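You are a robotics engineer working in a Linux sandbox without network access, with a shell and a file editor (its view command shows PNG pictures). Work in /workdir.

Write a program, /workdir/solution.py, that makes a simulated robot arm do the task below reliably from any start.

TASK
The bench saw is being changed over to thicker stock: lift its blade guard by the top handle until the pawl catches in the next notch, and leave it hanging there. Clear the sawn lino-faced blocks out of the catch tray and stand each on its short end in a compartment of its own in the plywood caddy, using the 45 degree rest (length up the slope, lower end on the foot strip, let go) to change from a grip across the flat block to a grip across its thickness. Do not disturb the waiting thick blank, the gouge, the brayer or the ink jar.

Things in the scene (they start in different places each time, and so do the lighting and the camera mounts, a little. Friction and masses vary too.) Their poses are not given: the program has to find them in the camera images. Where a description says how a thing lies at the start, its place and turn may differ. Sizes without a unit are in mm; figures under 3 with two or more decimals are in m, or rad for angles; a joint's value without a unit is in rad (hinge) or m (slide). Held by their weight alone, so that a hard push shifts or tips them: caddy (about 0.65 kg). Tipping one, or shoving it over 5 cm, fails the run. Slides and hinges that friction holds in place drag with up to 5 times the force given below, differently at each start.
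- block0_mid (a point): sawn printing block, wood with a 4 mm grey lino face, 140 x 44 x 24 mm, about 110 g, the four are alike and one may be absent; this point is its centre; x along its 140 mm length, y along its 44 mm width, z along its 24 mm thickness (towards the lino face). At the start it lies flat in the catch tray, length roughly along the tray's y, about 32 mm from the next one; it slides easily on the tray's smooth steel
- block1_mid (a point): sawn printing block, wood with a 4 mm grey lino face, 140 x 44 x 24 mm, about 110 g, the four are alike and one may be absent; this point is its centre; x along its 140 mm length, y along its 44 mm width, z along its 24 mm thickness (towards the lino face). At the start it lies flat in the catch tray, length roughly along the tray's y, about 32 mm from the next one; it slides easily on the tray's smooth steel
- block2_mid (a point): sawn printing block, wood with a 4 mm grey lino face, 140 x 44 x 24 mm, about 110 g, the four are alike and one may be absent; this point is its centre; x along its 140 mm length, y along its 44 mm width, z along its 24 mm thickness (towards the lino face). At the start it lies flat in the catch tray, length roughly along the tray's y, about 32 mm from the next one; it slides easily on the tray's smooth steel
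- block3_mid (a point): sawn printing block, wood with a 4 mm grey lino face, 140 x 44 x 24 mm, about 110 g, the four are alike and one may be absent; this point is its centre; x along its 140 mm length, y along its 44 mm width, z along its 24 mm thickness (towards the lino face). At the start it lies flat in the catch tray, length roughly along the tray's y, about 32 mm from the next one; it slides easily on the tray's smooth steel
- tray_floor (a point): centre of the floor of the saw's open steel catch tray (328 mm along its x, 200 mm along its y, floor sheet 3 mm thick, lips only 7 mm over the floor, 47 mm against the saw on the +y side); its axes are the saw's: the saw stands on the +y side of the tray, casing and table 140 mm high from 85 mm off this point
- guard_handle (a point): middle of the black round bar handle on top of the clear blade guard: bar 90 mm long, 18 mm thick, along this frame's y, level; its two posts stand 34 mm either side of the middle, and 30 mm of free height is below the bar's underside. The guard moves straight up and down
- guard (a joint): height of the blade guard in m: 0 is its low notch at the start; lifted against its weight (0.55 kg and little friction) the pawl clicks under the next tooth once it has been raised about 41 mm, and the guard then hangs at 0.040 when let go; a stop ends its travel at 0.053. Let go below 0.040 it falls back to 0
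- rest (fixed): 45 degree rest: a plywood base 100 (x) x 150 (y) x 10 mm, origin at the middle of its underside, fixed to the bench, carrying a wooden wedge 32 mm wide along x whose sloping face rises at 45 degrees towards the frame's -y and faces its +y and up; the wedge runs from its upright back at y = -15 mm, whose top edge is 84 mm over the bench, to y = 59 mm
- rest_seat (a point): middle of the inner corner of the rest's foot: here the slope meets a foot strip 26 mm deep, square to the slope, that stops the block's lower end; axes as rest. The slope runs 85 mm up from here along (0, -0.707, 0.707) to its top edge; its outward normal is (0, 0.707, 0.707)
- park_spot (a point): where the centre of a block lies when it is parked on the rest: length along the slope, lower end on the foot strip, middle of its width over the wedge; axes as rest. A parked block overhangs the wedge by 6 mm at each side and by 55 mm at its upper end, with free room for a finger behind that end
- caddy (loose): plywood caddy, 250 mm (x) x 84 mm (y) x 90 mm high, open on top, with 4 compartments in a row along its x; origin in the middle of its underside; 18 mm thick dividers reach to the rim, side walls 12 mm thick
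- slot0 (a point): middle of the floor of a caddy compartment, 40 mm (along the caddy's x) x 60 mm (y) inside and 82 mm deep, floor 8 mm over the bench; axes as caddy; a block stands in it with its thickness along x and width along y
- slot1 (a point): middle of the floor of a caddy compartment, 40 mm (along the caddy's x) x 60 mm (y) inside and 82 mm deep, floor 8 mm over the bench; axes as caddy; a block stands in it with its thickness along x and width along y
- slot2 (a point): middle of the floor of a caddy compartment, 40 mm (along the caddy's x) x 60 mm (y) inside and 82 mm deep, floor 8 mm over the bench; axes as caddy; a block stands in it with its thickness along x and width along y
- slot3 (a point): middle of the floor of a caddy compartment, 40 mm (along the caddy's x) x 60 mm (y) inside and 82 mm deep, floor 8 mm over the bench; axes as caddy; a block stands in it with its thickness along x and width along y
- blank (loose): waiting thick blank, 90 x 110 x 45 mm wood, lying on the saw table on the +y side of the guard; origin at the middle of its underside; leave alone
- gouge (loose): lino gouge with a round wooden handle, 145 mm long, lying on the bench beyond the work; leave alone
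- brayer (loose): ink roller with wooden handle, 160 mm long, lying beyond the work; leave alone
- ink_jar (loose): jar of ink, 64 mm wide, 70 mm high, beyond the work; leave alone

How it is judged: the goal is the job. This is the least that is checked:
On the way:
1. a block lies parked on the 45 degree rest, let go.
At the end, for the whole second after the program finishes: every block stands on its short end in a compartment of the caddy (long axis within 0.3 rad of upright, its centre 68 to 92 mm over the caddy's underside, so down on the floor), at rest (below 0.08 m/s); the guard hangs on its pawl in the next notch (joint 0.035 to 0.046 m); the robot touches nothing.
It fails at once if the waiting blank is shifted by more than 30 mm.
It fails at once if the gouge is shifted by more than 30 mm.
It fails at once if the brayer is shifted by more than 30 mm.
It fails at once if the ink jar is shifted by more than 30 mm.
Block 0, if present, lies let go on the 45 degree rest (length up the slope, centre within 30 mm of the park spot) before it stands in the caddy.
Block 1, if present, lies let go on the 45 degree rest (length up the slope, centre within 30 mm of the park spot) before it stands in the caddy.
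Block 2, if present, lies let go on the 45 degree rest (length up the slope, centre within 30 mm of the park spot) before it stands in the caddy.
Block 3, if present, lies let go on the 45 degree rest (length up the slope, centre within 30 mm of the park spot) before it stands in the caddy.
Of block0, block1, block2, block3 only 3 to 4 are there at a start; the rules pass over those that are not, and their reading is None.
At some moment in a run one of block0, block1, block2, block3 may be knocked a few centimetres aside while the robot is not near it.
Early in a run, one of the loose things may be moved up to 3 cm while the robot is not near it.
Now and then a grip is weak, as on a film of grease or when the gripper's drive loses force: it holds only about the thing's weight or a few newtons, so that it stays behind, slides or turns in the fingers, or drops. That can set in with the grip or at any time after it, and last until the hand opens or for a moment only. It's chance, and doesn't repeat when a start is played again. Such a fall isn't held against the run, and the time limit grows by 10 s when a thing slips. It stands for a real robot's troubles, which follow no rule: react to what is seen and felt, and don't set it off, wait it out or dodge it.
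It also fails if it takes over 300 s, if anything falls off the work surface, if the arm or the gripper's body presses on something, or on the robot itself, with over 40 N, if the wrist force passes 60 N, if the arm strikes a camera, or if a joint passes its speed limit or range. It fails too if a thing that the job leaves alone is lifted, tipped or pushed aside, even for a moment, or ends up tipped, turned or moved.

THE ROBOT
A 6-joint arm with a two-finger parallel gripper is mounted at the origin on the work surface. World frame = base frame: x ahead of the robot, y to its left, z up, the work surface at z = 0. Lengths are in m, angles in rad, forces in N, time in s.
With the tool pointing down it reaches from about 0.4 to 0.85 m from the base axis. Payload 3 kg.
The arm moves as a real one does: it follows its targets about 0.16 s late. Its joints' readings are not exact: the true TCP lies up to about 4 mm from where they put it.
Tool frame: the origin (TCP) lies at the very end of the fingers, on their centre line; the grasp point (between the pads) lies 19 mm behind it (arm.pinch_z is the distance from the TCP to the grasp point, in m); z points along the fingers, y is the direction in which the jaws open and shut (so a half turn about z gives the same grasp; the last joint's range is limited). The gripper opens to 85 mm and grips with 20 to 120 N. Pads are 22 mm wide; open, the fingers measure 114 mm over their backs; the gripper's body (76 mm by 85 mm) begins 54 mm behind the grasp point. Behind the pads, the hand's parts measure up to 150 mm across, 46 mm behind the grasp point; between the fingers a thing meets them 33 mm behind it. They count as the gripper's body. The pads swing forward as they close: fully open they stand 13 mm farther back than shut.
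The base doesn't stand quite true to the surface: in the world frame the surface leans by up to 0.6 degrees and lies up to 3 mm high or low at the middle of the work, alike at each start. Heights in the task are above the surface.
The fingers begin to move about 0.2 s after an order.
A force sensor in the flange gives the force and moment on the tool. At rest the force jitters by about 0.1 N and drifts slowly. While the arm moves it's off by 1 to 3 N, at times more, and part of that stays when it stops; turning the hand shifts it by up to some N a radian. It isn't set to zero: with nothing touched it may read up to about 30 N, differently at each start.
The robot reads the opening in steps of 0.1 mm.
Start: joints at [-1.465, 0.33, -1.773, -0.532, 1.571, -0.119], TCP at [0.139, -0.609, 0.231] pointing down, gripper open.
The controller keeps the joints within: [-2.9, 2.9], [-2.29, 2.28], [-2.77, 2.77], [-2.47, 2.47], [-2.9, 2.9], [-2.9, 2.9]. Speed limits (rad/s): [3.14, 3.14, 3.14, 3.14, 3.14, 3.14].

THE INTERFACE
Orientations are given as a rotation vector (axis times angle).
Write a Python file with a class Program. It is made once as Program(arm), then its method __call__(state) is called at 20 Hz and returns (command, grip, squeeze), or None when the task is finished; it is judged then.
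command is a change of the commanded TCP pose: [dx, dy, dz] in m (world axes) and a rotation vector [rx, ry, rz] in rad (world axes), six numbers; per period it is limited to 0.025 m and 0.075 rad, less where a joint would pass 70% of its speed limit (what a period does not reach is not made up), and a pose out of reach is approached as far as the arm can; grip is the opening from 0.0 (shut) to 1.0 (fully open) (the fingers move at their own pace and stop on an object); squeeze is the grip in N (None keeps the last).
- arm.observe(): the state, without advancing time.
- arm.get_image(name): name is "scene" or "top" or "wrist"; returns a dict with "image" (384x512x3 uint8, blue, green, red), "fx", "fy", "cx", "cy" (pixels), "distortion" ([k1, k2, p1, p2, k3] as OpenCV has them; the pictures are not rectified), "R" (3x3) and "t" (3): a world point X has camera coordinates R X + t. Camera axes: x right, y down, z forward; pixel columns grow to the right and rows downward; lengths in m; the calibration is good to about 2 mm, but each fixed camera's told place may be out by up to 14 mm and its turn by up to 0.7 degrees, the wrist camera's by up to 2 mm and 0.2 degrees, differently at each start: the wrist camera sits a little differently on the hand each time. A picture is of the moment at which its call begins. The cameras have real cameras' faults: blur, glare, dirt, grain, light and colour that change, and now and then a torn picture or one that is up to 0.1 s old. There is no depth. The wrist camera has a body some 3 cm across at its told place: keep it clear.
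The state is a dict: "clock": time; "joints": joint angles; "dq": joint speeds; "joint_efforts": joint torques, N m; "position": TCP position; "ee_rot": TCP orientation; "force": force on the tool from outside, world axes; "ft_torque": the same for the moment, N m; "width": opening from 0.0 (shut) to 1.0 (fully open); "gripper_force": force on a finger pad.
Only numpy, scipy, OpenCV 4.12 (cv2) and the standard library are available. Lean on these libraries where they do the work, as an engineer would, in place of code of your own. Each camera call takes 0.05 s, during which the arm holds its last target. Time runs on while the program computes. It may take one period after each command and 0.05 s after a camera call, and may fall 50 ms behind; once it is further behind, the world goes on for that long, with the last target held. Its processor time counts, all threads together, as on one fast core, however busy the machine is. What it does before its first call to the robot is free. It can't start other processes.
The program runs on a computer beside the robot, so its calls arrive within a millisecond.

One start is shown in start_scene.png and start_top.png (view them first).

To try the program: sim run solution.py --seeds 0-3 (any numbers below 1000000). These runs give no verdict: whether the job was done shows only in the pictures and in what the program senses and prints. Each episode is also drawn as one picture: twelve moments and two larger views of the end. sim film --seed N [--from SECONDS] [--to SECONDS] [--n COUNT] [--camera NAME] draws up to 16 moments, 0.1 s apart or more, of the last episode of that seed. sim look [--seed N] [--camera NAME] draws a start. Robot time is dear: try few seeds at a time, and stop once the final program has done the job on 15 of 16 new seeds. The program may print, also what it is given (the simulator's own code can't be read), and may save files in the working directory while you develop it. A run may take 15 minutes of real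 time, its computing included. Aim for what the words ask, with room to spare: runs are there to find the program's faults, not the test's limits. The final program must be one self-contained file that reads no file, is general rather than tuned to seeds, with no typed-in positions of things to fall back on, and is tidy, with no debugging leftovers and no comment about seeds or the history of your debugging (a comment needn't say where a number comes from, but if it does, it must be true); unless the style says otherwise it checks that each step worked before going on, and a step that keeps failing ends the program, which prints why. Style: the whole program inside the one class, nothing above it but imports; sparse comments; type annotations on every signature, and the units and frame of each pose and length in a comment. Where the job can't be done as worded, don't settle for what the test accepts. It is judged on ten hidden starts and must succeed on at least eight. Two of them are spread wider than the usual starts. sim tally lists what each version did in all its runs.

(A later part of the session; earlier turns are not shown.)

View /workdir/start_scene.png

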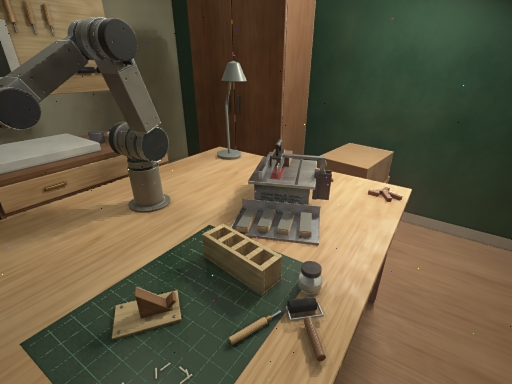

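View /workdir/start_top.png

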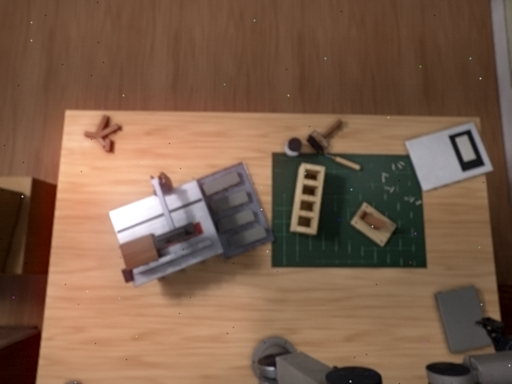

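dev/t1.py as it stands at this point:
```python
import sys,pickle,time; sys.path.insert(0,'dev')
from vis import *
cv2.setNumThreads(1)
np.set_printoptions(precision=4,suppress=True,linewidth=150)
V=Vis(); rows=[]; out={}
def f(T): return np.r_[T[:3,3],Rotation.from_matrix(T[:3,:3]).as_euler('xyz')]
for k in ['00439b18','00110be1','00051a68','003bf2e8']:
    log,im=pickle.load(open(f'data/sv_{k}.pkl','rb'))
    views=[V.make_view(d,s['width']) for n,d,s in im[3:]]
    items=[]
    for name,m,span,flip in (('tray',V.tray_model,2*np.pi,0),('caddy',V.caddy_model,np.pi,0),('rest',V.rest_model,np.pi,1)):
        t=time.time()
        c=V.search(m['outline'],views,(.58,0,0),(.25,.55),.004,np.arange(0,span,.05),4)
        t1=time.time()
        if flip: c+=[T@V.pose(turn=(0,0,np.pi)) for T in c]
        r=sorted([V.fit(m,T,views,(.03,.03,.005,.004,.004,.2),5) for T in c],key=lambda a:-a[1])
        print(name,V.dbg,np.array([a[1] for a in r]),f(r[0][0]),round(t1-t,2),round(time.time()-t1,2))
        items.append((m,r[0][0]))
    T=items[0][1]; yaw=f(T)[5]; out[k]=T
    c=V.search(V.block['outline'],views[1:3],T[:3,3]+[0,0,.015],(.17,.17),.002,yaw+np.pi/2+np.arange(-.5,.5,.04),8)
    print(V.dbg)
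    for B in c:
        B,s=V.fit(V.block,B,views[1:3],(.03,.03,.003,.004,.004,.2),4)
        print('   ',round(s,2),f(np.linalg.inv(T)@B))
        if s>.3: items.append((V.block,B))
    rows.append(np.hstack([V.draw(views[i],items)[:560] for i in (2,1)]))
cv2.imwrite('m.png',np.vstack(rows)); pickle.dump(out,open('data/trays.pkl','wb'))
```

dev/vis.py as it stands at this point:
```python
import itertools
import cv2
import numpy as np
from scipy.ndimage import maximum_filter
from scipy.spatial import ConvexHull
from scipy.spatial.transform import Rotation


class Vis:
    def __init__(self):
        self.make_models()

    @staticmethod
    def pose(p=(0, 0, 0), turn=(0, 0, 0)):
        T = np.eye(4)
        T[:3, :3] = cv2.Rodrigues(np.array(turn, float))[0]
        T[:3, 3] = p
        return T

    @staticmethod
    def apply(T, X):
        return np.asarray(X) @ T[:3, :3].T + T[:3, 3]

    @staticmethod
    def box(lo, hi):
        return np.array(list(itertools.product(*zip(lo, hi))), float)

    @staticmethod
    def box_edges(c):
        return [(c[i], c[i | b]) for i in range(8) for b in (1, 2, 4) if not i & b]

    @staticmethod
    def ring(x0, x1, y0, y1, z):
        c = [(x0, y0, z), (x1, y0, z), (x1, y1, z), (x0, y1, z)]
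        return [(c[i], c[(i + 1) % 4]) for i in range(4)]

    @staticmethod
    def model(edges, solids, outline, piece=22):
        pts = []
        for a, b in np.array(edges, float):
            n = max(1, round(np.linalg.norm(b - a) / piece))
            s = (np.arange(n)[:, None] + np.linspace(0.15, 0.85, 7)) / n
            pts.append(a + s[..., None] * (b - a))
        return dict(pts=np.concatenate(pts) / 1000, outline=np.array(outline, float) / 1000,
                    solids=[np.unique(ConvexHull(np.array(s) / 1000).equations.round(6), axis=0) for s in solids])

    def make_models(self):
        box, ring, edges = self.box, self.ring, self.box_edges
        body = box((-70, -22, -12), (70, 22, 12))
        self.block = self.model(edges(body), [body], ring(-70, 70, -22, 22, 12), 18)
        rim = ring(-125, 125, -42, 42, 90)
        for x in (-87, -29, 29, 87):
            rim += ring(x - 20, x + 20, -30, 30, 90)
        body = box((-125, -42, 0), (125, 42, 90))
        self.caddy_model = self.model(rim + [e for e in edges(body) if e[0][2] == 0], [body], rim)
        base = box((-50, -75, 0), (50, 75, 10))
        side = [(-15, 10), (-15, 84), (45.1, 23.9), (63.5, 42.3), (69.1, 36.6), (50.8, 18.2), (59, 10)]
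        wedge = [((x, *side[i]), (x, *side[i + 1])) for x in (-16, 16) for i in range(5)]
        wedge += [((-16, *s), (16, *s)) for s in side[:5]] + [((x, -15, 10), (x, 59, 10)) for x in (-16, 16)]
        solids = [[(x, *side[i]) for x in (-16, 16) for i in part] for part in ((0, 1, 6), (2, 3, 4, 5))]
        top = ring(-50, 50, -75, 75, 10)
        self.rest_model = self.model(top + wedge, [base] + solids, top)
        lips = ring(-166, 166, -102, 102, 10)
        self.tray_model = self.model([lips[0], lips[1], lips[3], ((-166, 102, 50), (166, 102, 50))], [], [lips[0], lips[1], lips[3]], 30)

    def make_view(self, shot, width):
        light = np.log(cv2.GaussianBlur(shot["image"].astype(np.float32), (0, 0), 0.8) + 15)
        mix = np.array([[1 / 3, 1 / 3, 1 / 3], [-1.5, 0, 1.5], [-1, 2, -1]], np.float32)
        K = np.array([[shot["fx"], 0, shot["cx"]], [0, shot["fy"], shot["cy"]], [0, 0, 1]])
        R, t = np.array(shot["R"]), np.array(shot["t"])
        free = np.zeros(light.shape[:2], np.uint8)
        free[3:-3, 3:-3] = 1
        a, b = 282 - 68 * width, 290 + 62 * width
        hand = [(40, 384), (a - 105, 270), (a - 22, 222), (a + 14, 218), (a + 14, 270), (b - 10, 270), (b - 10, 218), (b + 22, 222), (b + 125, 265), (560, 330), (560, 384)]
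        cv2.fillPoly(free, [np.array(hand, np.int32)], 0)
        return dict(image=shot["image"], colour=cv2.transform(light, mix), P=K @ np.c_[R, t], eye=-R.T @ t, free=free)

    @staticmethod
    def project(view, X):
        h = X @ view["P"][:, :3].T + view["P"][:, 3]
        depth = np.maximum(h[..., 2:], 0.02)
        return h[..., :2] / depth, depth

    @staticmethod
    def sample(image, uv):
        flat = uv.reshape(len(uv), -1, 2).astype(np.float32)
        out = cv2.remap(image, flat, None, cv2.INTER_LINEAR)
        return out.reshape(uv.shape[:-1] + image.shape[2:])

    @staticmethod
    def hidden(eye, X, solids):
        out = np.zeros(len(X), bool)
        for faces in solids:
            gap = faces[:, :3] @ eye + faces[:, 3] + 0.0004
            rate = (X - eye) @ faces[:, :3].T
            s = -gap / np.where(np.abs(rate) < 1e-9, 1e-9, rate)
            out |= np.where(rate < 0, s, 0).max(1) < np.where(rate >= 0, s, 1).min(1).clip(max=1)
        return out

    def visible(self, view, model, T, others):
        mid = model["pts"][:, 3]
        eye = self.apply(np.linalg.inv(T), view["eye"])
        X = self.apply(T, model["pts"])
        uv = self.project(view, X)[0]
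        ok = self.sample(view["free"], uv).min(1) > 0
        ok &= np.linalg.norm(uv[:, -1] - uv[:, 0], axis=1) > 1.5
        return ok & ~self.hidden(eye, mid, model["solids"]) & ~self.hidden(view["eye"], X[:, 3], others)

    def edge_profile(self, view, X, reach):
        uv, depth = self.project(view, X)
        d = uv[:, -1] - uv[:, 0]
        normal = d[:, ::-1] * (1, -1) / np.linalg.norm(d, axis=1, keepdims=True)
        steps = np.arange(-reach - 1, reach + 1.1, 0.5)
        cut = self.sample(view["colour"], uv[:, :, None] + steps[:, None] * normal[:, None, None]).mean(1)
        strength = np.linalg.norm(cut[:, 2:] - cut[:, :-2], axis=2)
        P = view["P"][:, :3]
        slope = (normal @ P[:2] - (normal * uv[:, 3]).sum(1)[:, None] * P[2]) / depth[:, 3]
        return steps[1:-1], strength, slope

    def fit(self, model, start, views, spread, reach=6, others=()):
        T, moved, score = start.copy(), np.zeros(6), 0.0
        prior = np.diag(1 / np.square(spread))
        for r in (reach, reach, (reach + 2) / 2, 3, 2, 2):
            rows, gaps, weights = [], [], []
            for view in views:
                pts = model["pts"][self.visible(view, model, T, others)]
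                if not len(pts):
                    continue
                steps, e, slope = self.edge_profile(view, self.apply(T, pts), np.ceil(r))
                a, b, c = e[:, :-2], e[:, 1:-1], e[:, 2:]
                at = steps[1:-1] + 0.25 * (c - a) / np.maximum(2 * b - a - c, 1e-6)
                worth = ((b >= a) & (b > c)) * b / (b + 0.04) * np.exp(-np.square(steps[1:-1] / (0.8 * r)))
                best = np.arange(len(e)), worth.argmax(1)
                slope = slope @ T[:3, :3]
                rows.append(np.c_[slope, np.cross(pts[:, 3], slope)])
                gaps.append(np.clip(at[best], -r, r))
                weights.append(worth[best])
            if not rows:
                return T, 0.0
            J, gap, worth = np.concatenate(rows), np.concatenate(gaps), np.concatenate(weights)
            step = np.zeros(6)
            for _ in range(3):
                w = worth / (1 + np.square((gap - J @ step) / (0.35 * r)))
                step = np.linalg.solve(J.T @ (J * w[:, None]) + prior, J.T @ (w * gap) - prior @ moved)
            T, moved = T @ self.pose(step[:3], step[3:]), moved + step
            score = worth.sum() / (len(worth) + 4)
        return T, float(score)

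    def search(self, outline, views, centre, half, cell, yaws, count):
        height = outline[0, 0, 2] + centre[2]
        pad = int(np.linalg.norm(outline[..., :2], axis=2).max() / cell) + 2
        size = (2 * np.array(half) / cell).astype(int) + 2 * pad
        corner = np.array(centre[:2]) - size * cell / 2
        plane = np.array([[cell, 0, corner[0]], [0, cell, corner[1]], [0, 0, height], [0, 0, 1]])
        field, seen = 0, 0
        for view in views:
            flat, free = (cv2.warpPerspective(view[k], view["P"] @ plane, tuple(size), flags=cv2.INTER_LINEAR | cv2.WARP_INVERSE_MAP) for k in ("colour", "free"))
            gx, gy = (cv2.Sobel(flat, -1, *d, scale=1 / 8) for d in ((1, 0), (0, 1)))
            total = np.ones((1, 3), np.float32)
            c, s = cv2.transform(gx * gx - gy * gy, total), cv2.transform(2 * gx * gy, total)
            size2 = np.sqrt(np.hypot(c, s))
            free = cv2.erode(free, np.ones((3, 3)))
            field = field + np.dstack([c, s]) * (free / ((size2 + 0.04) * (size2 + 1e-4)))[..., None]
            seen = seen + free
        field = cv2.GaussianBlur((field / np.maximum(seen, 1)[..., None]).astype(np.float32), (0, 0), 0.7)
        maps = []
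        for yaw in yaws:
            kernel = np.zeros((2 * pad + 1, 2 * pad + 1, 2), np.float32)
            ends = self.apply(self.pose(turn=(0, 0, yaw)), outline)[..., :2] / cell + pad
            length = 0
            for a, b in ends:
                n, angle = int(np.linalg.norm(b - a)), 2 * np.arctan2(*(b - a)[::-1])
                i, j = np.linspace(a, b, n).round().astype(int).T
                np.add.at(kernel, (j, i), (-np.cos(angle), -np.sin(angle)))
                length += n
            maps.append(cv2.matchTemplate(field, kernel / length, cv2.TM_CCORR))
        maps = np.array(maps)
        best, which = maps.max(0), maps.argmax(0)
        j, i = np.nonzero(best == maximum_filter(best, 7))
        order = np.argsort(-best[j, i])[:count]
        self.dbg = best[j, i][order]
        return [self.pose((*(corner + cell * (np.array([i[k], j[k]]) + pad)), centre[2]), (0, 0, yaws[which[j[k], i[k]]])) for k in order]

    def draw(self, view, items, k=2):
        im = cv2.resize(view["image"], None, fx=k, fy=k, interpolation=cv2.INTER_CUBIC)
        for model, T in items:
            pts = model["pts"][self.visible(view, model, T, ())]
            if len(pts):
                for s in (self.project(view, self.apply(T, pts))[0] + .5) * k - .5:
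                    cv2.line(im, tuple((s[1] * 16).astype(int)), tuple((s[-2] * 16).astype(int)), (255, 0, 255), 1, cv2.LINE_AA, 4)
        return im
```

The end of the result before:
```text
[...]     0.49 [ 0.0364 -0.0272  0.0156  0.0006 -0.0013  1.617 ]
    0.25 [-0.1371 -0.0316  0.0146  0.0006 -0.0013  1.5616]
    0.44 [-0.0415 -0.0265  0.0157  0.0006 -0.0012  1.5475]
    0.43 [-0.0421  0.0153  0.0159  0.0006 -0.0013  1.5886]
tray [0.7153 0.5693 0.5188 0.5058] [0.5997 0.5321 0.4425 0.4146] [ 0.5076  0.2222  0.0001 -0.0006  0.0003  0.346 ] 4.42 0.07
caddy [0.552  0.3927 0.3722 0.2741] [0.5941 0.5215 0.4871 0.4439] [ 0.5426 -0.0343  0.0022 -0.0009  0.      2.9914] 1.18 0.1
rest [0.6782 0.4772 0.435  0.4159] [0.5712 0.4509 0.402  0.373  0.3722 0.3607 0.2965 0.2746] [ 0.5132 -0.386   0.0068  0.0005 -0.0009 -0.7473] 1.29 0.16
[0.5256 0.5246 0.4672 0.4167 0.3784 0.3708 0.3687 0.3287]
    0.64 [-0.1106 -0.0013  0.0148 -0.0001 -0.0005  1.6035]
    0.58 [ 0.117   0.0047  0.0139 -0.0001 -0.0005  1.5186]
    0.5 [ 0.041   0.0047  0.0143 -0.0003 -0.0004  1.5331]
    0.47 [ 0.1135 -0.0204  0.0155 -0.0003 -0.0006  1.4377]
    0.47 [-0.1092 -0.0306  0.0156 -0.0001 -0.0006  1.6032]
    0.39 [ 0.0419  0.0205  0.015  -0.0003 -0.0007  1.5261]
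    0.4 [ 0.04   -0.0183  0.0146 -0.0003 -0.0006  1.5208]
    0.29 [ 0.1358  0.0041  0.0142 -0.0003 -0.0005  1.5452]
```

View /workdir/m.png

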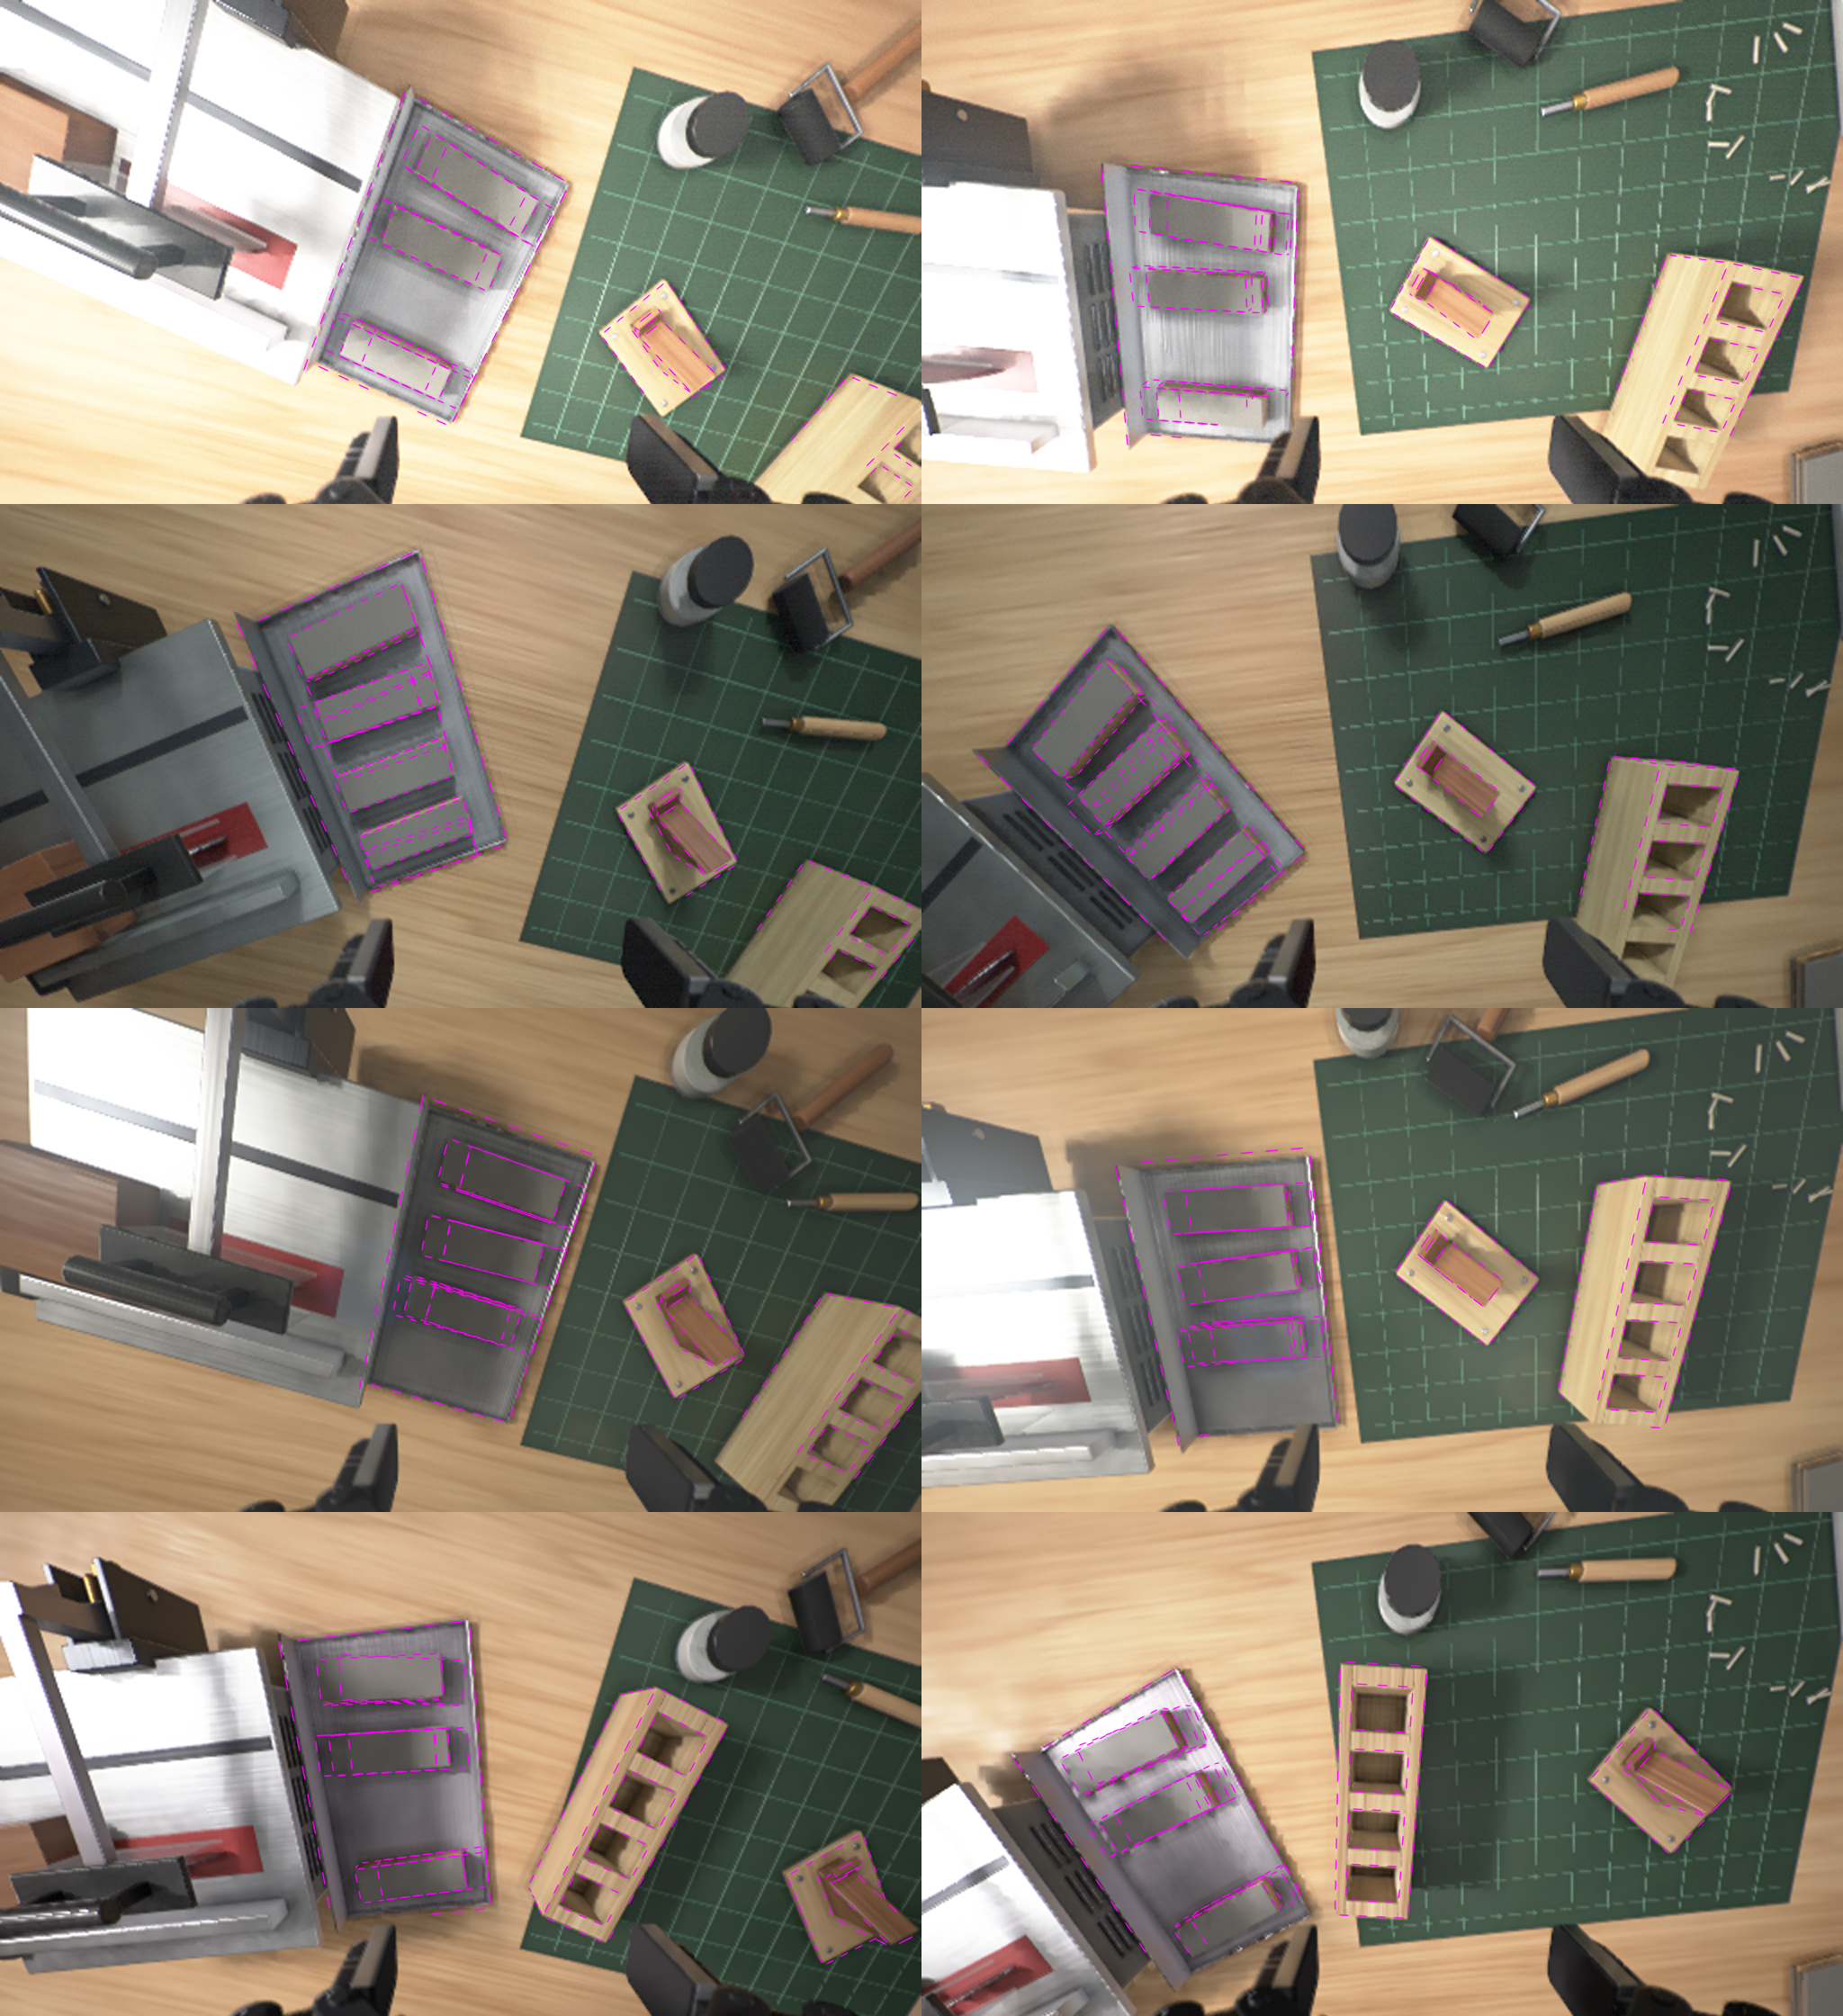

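```bash
cd /workdir; cat > dev/t2.py <<'E'
import sys,pickle,time; sys.path.insert(0,'dev')
from vis import *
V=Vis(); tr=pickle.load(open('data/trays.pkl','rb'))
def ortho(v,T,h,x0,x1,y0,y1,r):
    X,Y=np.meshgrid(np.arange(x0,x1,r),np.arange(y1,y0,-r))
    uv=V.project(v,V.apply(T,np.stack([X,Y,0*X+h],-1)))[0].astype('f4')
    im=cv2.remap(v['image'],uv,None,cv2.INTER_CUBIC)
    for x in np.arange(np.ceil(x0*20),x1*20)/20:
        for y in np.arange(np.ceil(y0*20),y1*20)/20:
            p=(int((x-x0)/r),int((y1-y)/r)); cv2.circle(im,p,2,(255,0,255),-1)
            if abs(x+.1)<.01 or abs(y-.1)<.01: cv2.putText(im,f'{x*1000:.0f},{y*1000:.0f}',p,0,.35,(0,255,255))
    return im
rows=[]
for k in ['00110be1','003bf2e8']:
    log,im=pickle.load(open(f'data/sv_{k}.pkl','rb'))
    views=[V.make_view(d,s['width']) for n,d,s in im[3:]]
    rows.append(np.hstack([ortho(views[i],tr[k],h,-.18,.22,.05,.45,.0008) for h in (.14,.24) for i in (3,2)]))
cv2.imwrite('m.png',np.vstack(rows))
E
python3 dev/t2.py
```

View /workdir/m.png

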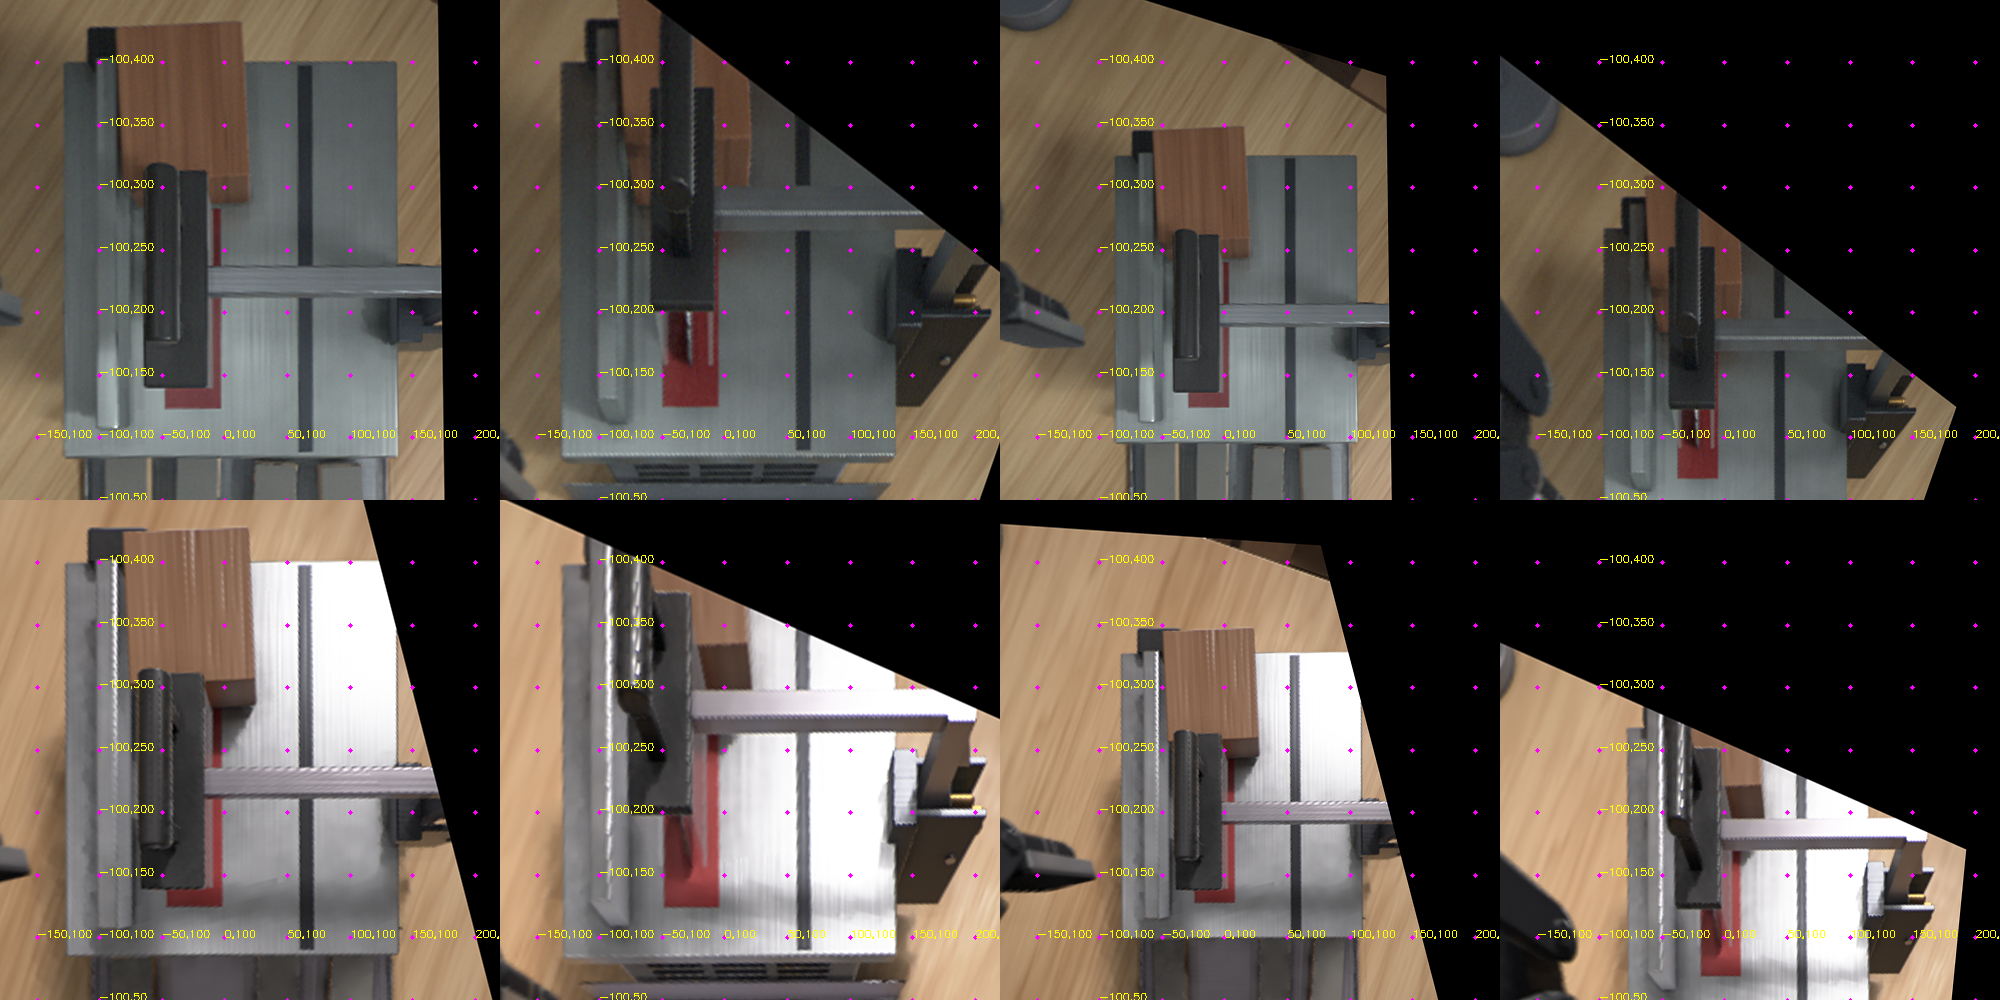

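```bash
cd /workdir; python3 - <<'E'
s=open('dev/vis.py').read()
a=s.index("        field = cv2.GaussianBlur((field"); b=s.index("        maps = np.array(maps)")
s=s[:a]+'''        field = cv2.GaussianBlur((field / np.maximum(seen, 1)[..., None]).astype(np.float32), (0, 0), 0.7)
        shape = [fft.next_fast_len(n) for n in field.shape[:2]]
        spectrum = fft.fft2(field.view(np.complex64)[..., 0], shape)
        spans = outline[:, 1] - outline[:, 0]
        counts = (np.linalg.norm(spans, axis=1) / cell).astype(int)
        points = np.concatenate([np.linspace(*e, n) for e, n in zip(outline, counts)]) @ (1, 1j, 0) / cell
        normals = np.repeat(-np.exp(2j * np.angle(spans @ (1, 1j, 0))), counts) / len(points)
        maps = []
        for turn in np.exp(1j * np.asarray(yaws)):
            kernel, at = np.zeros(shape, np.complex64), points * turn
            np.add.at(kernel, (at.imag.round().astype(int), at.real.round().astype(int)), normals * turn ** 2)
            maps.append(fft.ifft2(spectrum * fft.fft2(kernel).conj()).real[pad:size[1] - pad, pad:size[0] - pad])
'''+s[b:]
s=s.replace("from scipy.ndimage","from scipy import fft\nfrom scipy.ndimage").replace("ring(-166, 166, -102, 102, 10)","ring(-164, 164, -100, 100, 10)").replace("((-166, 102, 50), (166, 102, 50))","((-164, 100, 50), (164, 100, 50))")
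open('dev/vis.py','w').write(s)
E
OMP_NUM_THREADS=1 python3 dev/t1.py | grep -E "tray|caddy|rest"
(cat dev/vis.py; cat dev/base.txt; cat <<'E'
    tag='cl'
    def cam(s,T,at,yaw,v=.4):
        R=s.down(np.arctan2(T[1,0],T[0,0])+yaw); p=Vis.apply(T,at)-R@[.072,-.021,-.142]
        yield from s.go(p,R,v); s.snap('wrist')
    def touch(s,p,R,name):
        yield from s.go(p+[0,0,.1],R); yield from s.go(p+[0,0,.012],R,.2,14)
        f0=s.st['force'].copy(); rec=[]; z=0
        for i in range(60):
            yield ([0,0,-.0005,0,0,0],s.grip,s.sq); z-=.0005
            rec.append((s.st['position'][2],s.st['force'][2]-f0[2]))
            if rec[-1][1]>3: break
        for i in range(8):
            yield from s.wait(1); rec.append((s.st['position'][2],s.st['force'][2]-f0[2]))
        print(name,p,'cmd',p[2]+.012+z,' '.join('%.4f:%.1f'%r for r in rec[-12:]))
        for i in range(4): yield ([0,0,-z/4,0,0,0],s.grip,s.sq)
        yield from s.go(p+[0,0,.12],R,.3,0)
    def run(s):
        s.q=s.st['joints']; V=Vis(); views=[]
        for b in [-.55,-.1,.25,.6]:
            yield from s.go([.54*np.cos(b),.54*np.sin(b),.36],s.down(b))
            views.append(V.make_view(s.snap('wrist'),1))
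        out=[]
        for name,m,span,flip in (('tray',V.tray_model,2*np.pi,0),('caddy',V.caddy_model,np.pi,0),('rest',V.rest_model,np.pi,1)):
            c=V.search(m['outline'],views,(.58,0,0),(.25,.55),.004,np.arange(0,span,.05),4)
            if flip: c+=[T@V.pose(turn=(0,0,np.pi)) for T in c]
            out.append(max([V.fit(m,T,views,(.03,.03,.005,.004,.004,.2),5) for T in c],key=lambda a:a[1])[0])
        tray,caddy,rest=out; s.log[0]['found']=out
        if caddy[0,0]<0: caddy=caddy@V.pose(turn=(0,0,np.pi))
        yield from s.wait(1); print(s.st['clock'])
        for at,yaw in [((.08,.2,.5),0),((-.1,.2,.5),0),((-.025,.28,.48),0),((-.025,.12,.47),-1.57),((.05,.14,.47),-1.57),((-.1,.14,.47),-1.57)]:
            yield from s.cam(tray,at,yaw)
        s.grip=0
        R=s.down(np.arctan2(tray[1,0],tray[0,0])-1.57)
        yield from s.touch(V.apply(tray,(-.025,.205,.28)),R,'handle')
        s.grip=1
        for at,yaw in [((0,-.08,.42),-1.57),((0,-.08,.33),-1.57),((.1,-.06,.28),-1.57),((-.1,-.06,.28),-1.57)]:
            yield from s.cam(tray,at,yaw)
        s.grip=0
        yield from s.touch(V.apply(tray,(.114,0,.027)),R,'block')
        s.grip=1
        for at,yaw in [((0,0,.33),0),((0,.12,.3),0),((0,-.1,.3),0),((.1,0,.3),-1.57),((-.1,0,.3),-1.57)]:
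            yield from s.cam(rest,at,yaw)
        s.grip=0
        yield from s.touch(V.apply(rest,(0,-.055,.012)),s.down(np.arctan2(rest[1,0],rest[0,0])),'restbase')
        s.grip=1
        for at,yaw in [((0,.1,.38),0),((0,-.1,.38),0),((.05,-.05,.36),-1.57)]:
            yield from s.cam(caddy,at,yaw)
        s.grip=0
        yield from s.touch(V.apply(caddy,(0,0,.092)),s.down(np.arctan2(caddy[1,0],caddy[0,0])-1.57),'caddy')
E
) > dev/probe2.py; sim run dev/probe2.py --seeds 1
```

```text
tray [0.7227 0.5255 0.518  0.5015] [0.5728 0.5092 0.4556 0.4342] [ 0.5143  0.1787  0.0019  0.0025 -0.0017 -0.1967] 4.05 0.06
caddy [0.4627 0.3418 0.3235 0.2609] [0.6014 0.5098 0.4952 0.4456] [ 0.4    -0.4051  0.0026 -0.0012  0.0009  2.8586] 0.17 0.09
rest [0.6716 0.4061 0.4038 0.3871] [0.5992 0.4699 0.4372 0.424  0.3786 0.3761 0.2673 0.2564] [ 0.4999 -0.1362  0.0059  0.0002  0.0008 -0.6082] 0.14 0.16
tray [0.7542 0.7108 0.6031 0.4871] [0.6818 0.5499 0.4836 0.3764] [ 0.548   0.244   0.0002 -0.0003  0.0001  0.5854] 0.62 0.1
caddy [0.5061 0.3871 0.3636 0.339 ] [0.582  0.5227 0.5036 0.4659] [ 0.4113 -0.3496  0.0033  0.0003  0.0007  2.977 ] 0.31 0.09
rest [0.6804 0.4871 0.4735 0.4533] [0.6698 0.5147 0.4026 0.3866 0.3836 0.3752 0.3673 0.3607] [ 0.5277 -0.1435  0.0058  0.0001  0.0003 -0.71  ] 0.38 0.22
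tray [0.7342 0.6932 0.5877 0.5814] [0.561  0.5008 0.4809 0.4121] [ 0.5335  0.1341  0.0014  0.0008 -0.0004 -0.0296] 0.91 0.09
caddy [0.4909 0.3517 0.3488 0.2596] [0.6214 0.531  0.4986 0.4366] [ 0.4978 -0.3283  0.0046  0.      0.0007  2.9883] 0.18 0.13
rest [0.6828 0.4439 0.4341 0.4204] [0.5958 0.4576 0.3834 0.3806 0.3395 0.3367 0.2805 0.2788] [ 0.543  -0.1461  0.0069  0.0002  0.0003 -0.7227] 0.15 0.16
tray [0.7517 0.5666 0.5629 0.5376] [0.618  0.4898 0.4638 0.4331] [ 0.5104  0.2218  0.0024  0.0017 -0.0007  0.3479] 1.42 0.08
caddy [0.5505 0.397  0.3738 0.2737] [0.5941 0.5217 0.4871 0.4439] [ 0.5426 -0.0343  0.0022 -0.0009  0.      2.9914] 0.19 0.12
rest [0.6814 0.4772 0.435  0.4159] [0.5712 0.4509 0.402  0.373  0.3722 0.3607 0.2965 0.2746] [ 0.5132 -0.386   0.0068  0.0005 -0.0009 -0.7473] 0.16 0.18
seed 1: ran (53.48 s, 0.83 s of it while the program computed)
  peaks (forces smoothed over 0.04 s; joint_speed as a share of its limit): {'wrist_N': 23.79, 'joint_speed': 0.51}
  printed:
    6.9833
    handle [0.41431611 0.40135753 0.27981033] cmd 0.2723103309110557 0.2759:-0.0 0.2755:0.2 0.2749:0.4 0.2745:4.7 0.2744:9.7 0.2744:13.4 0.2743:15.8 0.2743:16.5 0.2743:17.2 0.2743:17.7 0.2743:17.7 0.2743:17.7
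    block [0.64312428 0.30670881 0.02674228] cmd 0.023742275566701335 0.0267:0.8 0.0262:0.7 0.0257:0.5 0.0256:9.6 0.0255:15.3 0.0255:18.9 0.0255:20.6 0.0255:21.4 0.0255:21.8 0.0255:21.8 0.0255:22.0 0.0255:22.1
    restbase [ 0.49197927 -0.1850961   0.01767047] cmd 0.02667046551364671 0.0299:-0.0 0.0297:0.4 0.0293:2.1 0.0289:3.4 0.0285:6.7 0.0282:10.8 0.0281:13.0 0.0281:13.9 0.0280:10.6 0.0279:10.4 0.0278:10.6 0.0278:10.5
    caddy [ 0.4113027  -0.3496422   0.09536918] cmd 0.08886918336229611 0.0925:0.2 0.0920:0.1 0.0915:0.2 0.0911:9.1 0.0910:12.3 0.0910:16.4 0.0910:18.3 0.0910:19.4 0.0910:19.9 0.0910:20.2 0.0910:20.0 0.0910:20.3
    00110be1
seed 1 drawn, picture: /workdir/pics/film_6_1.png
1 run
```

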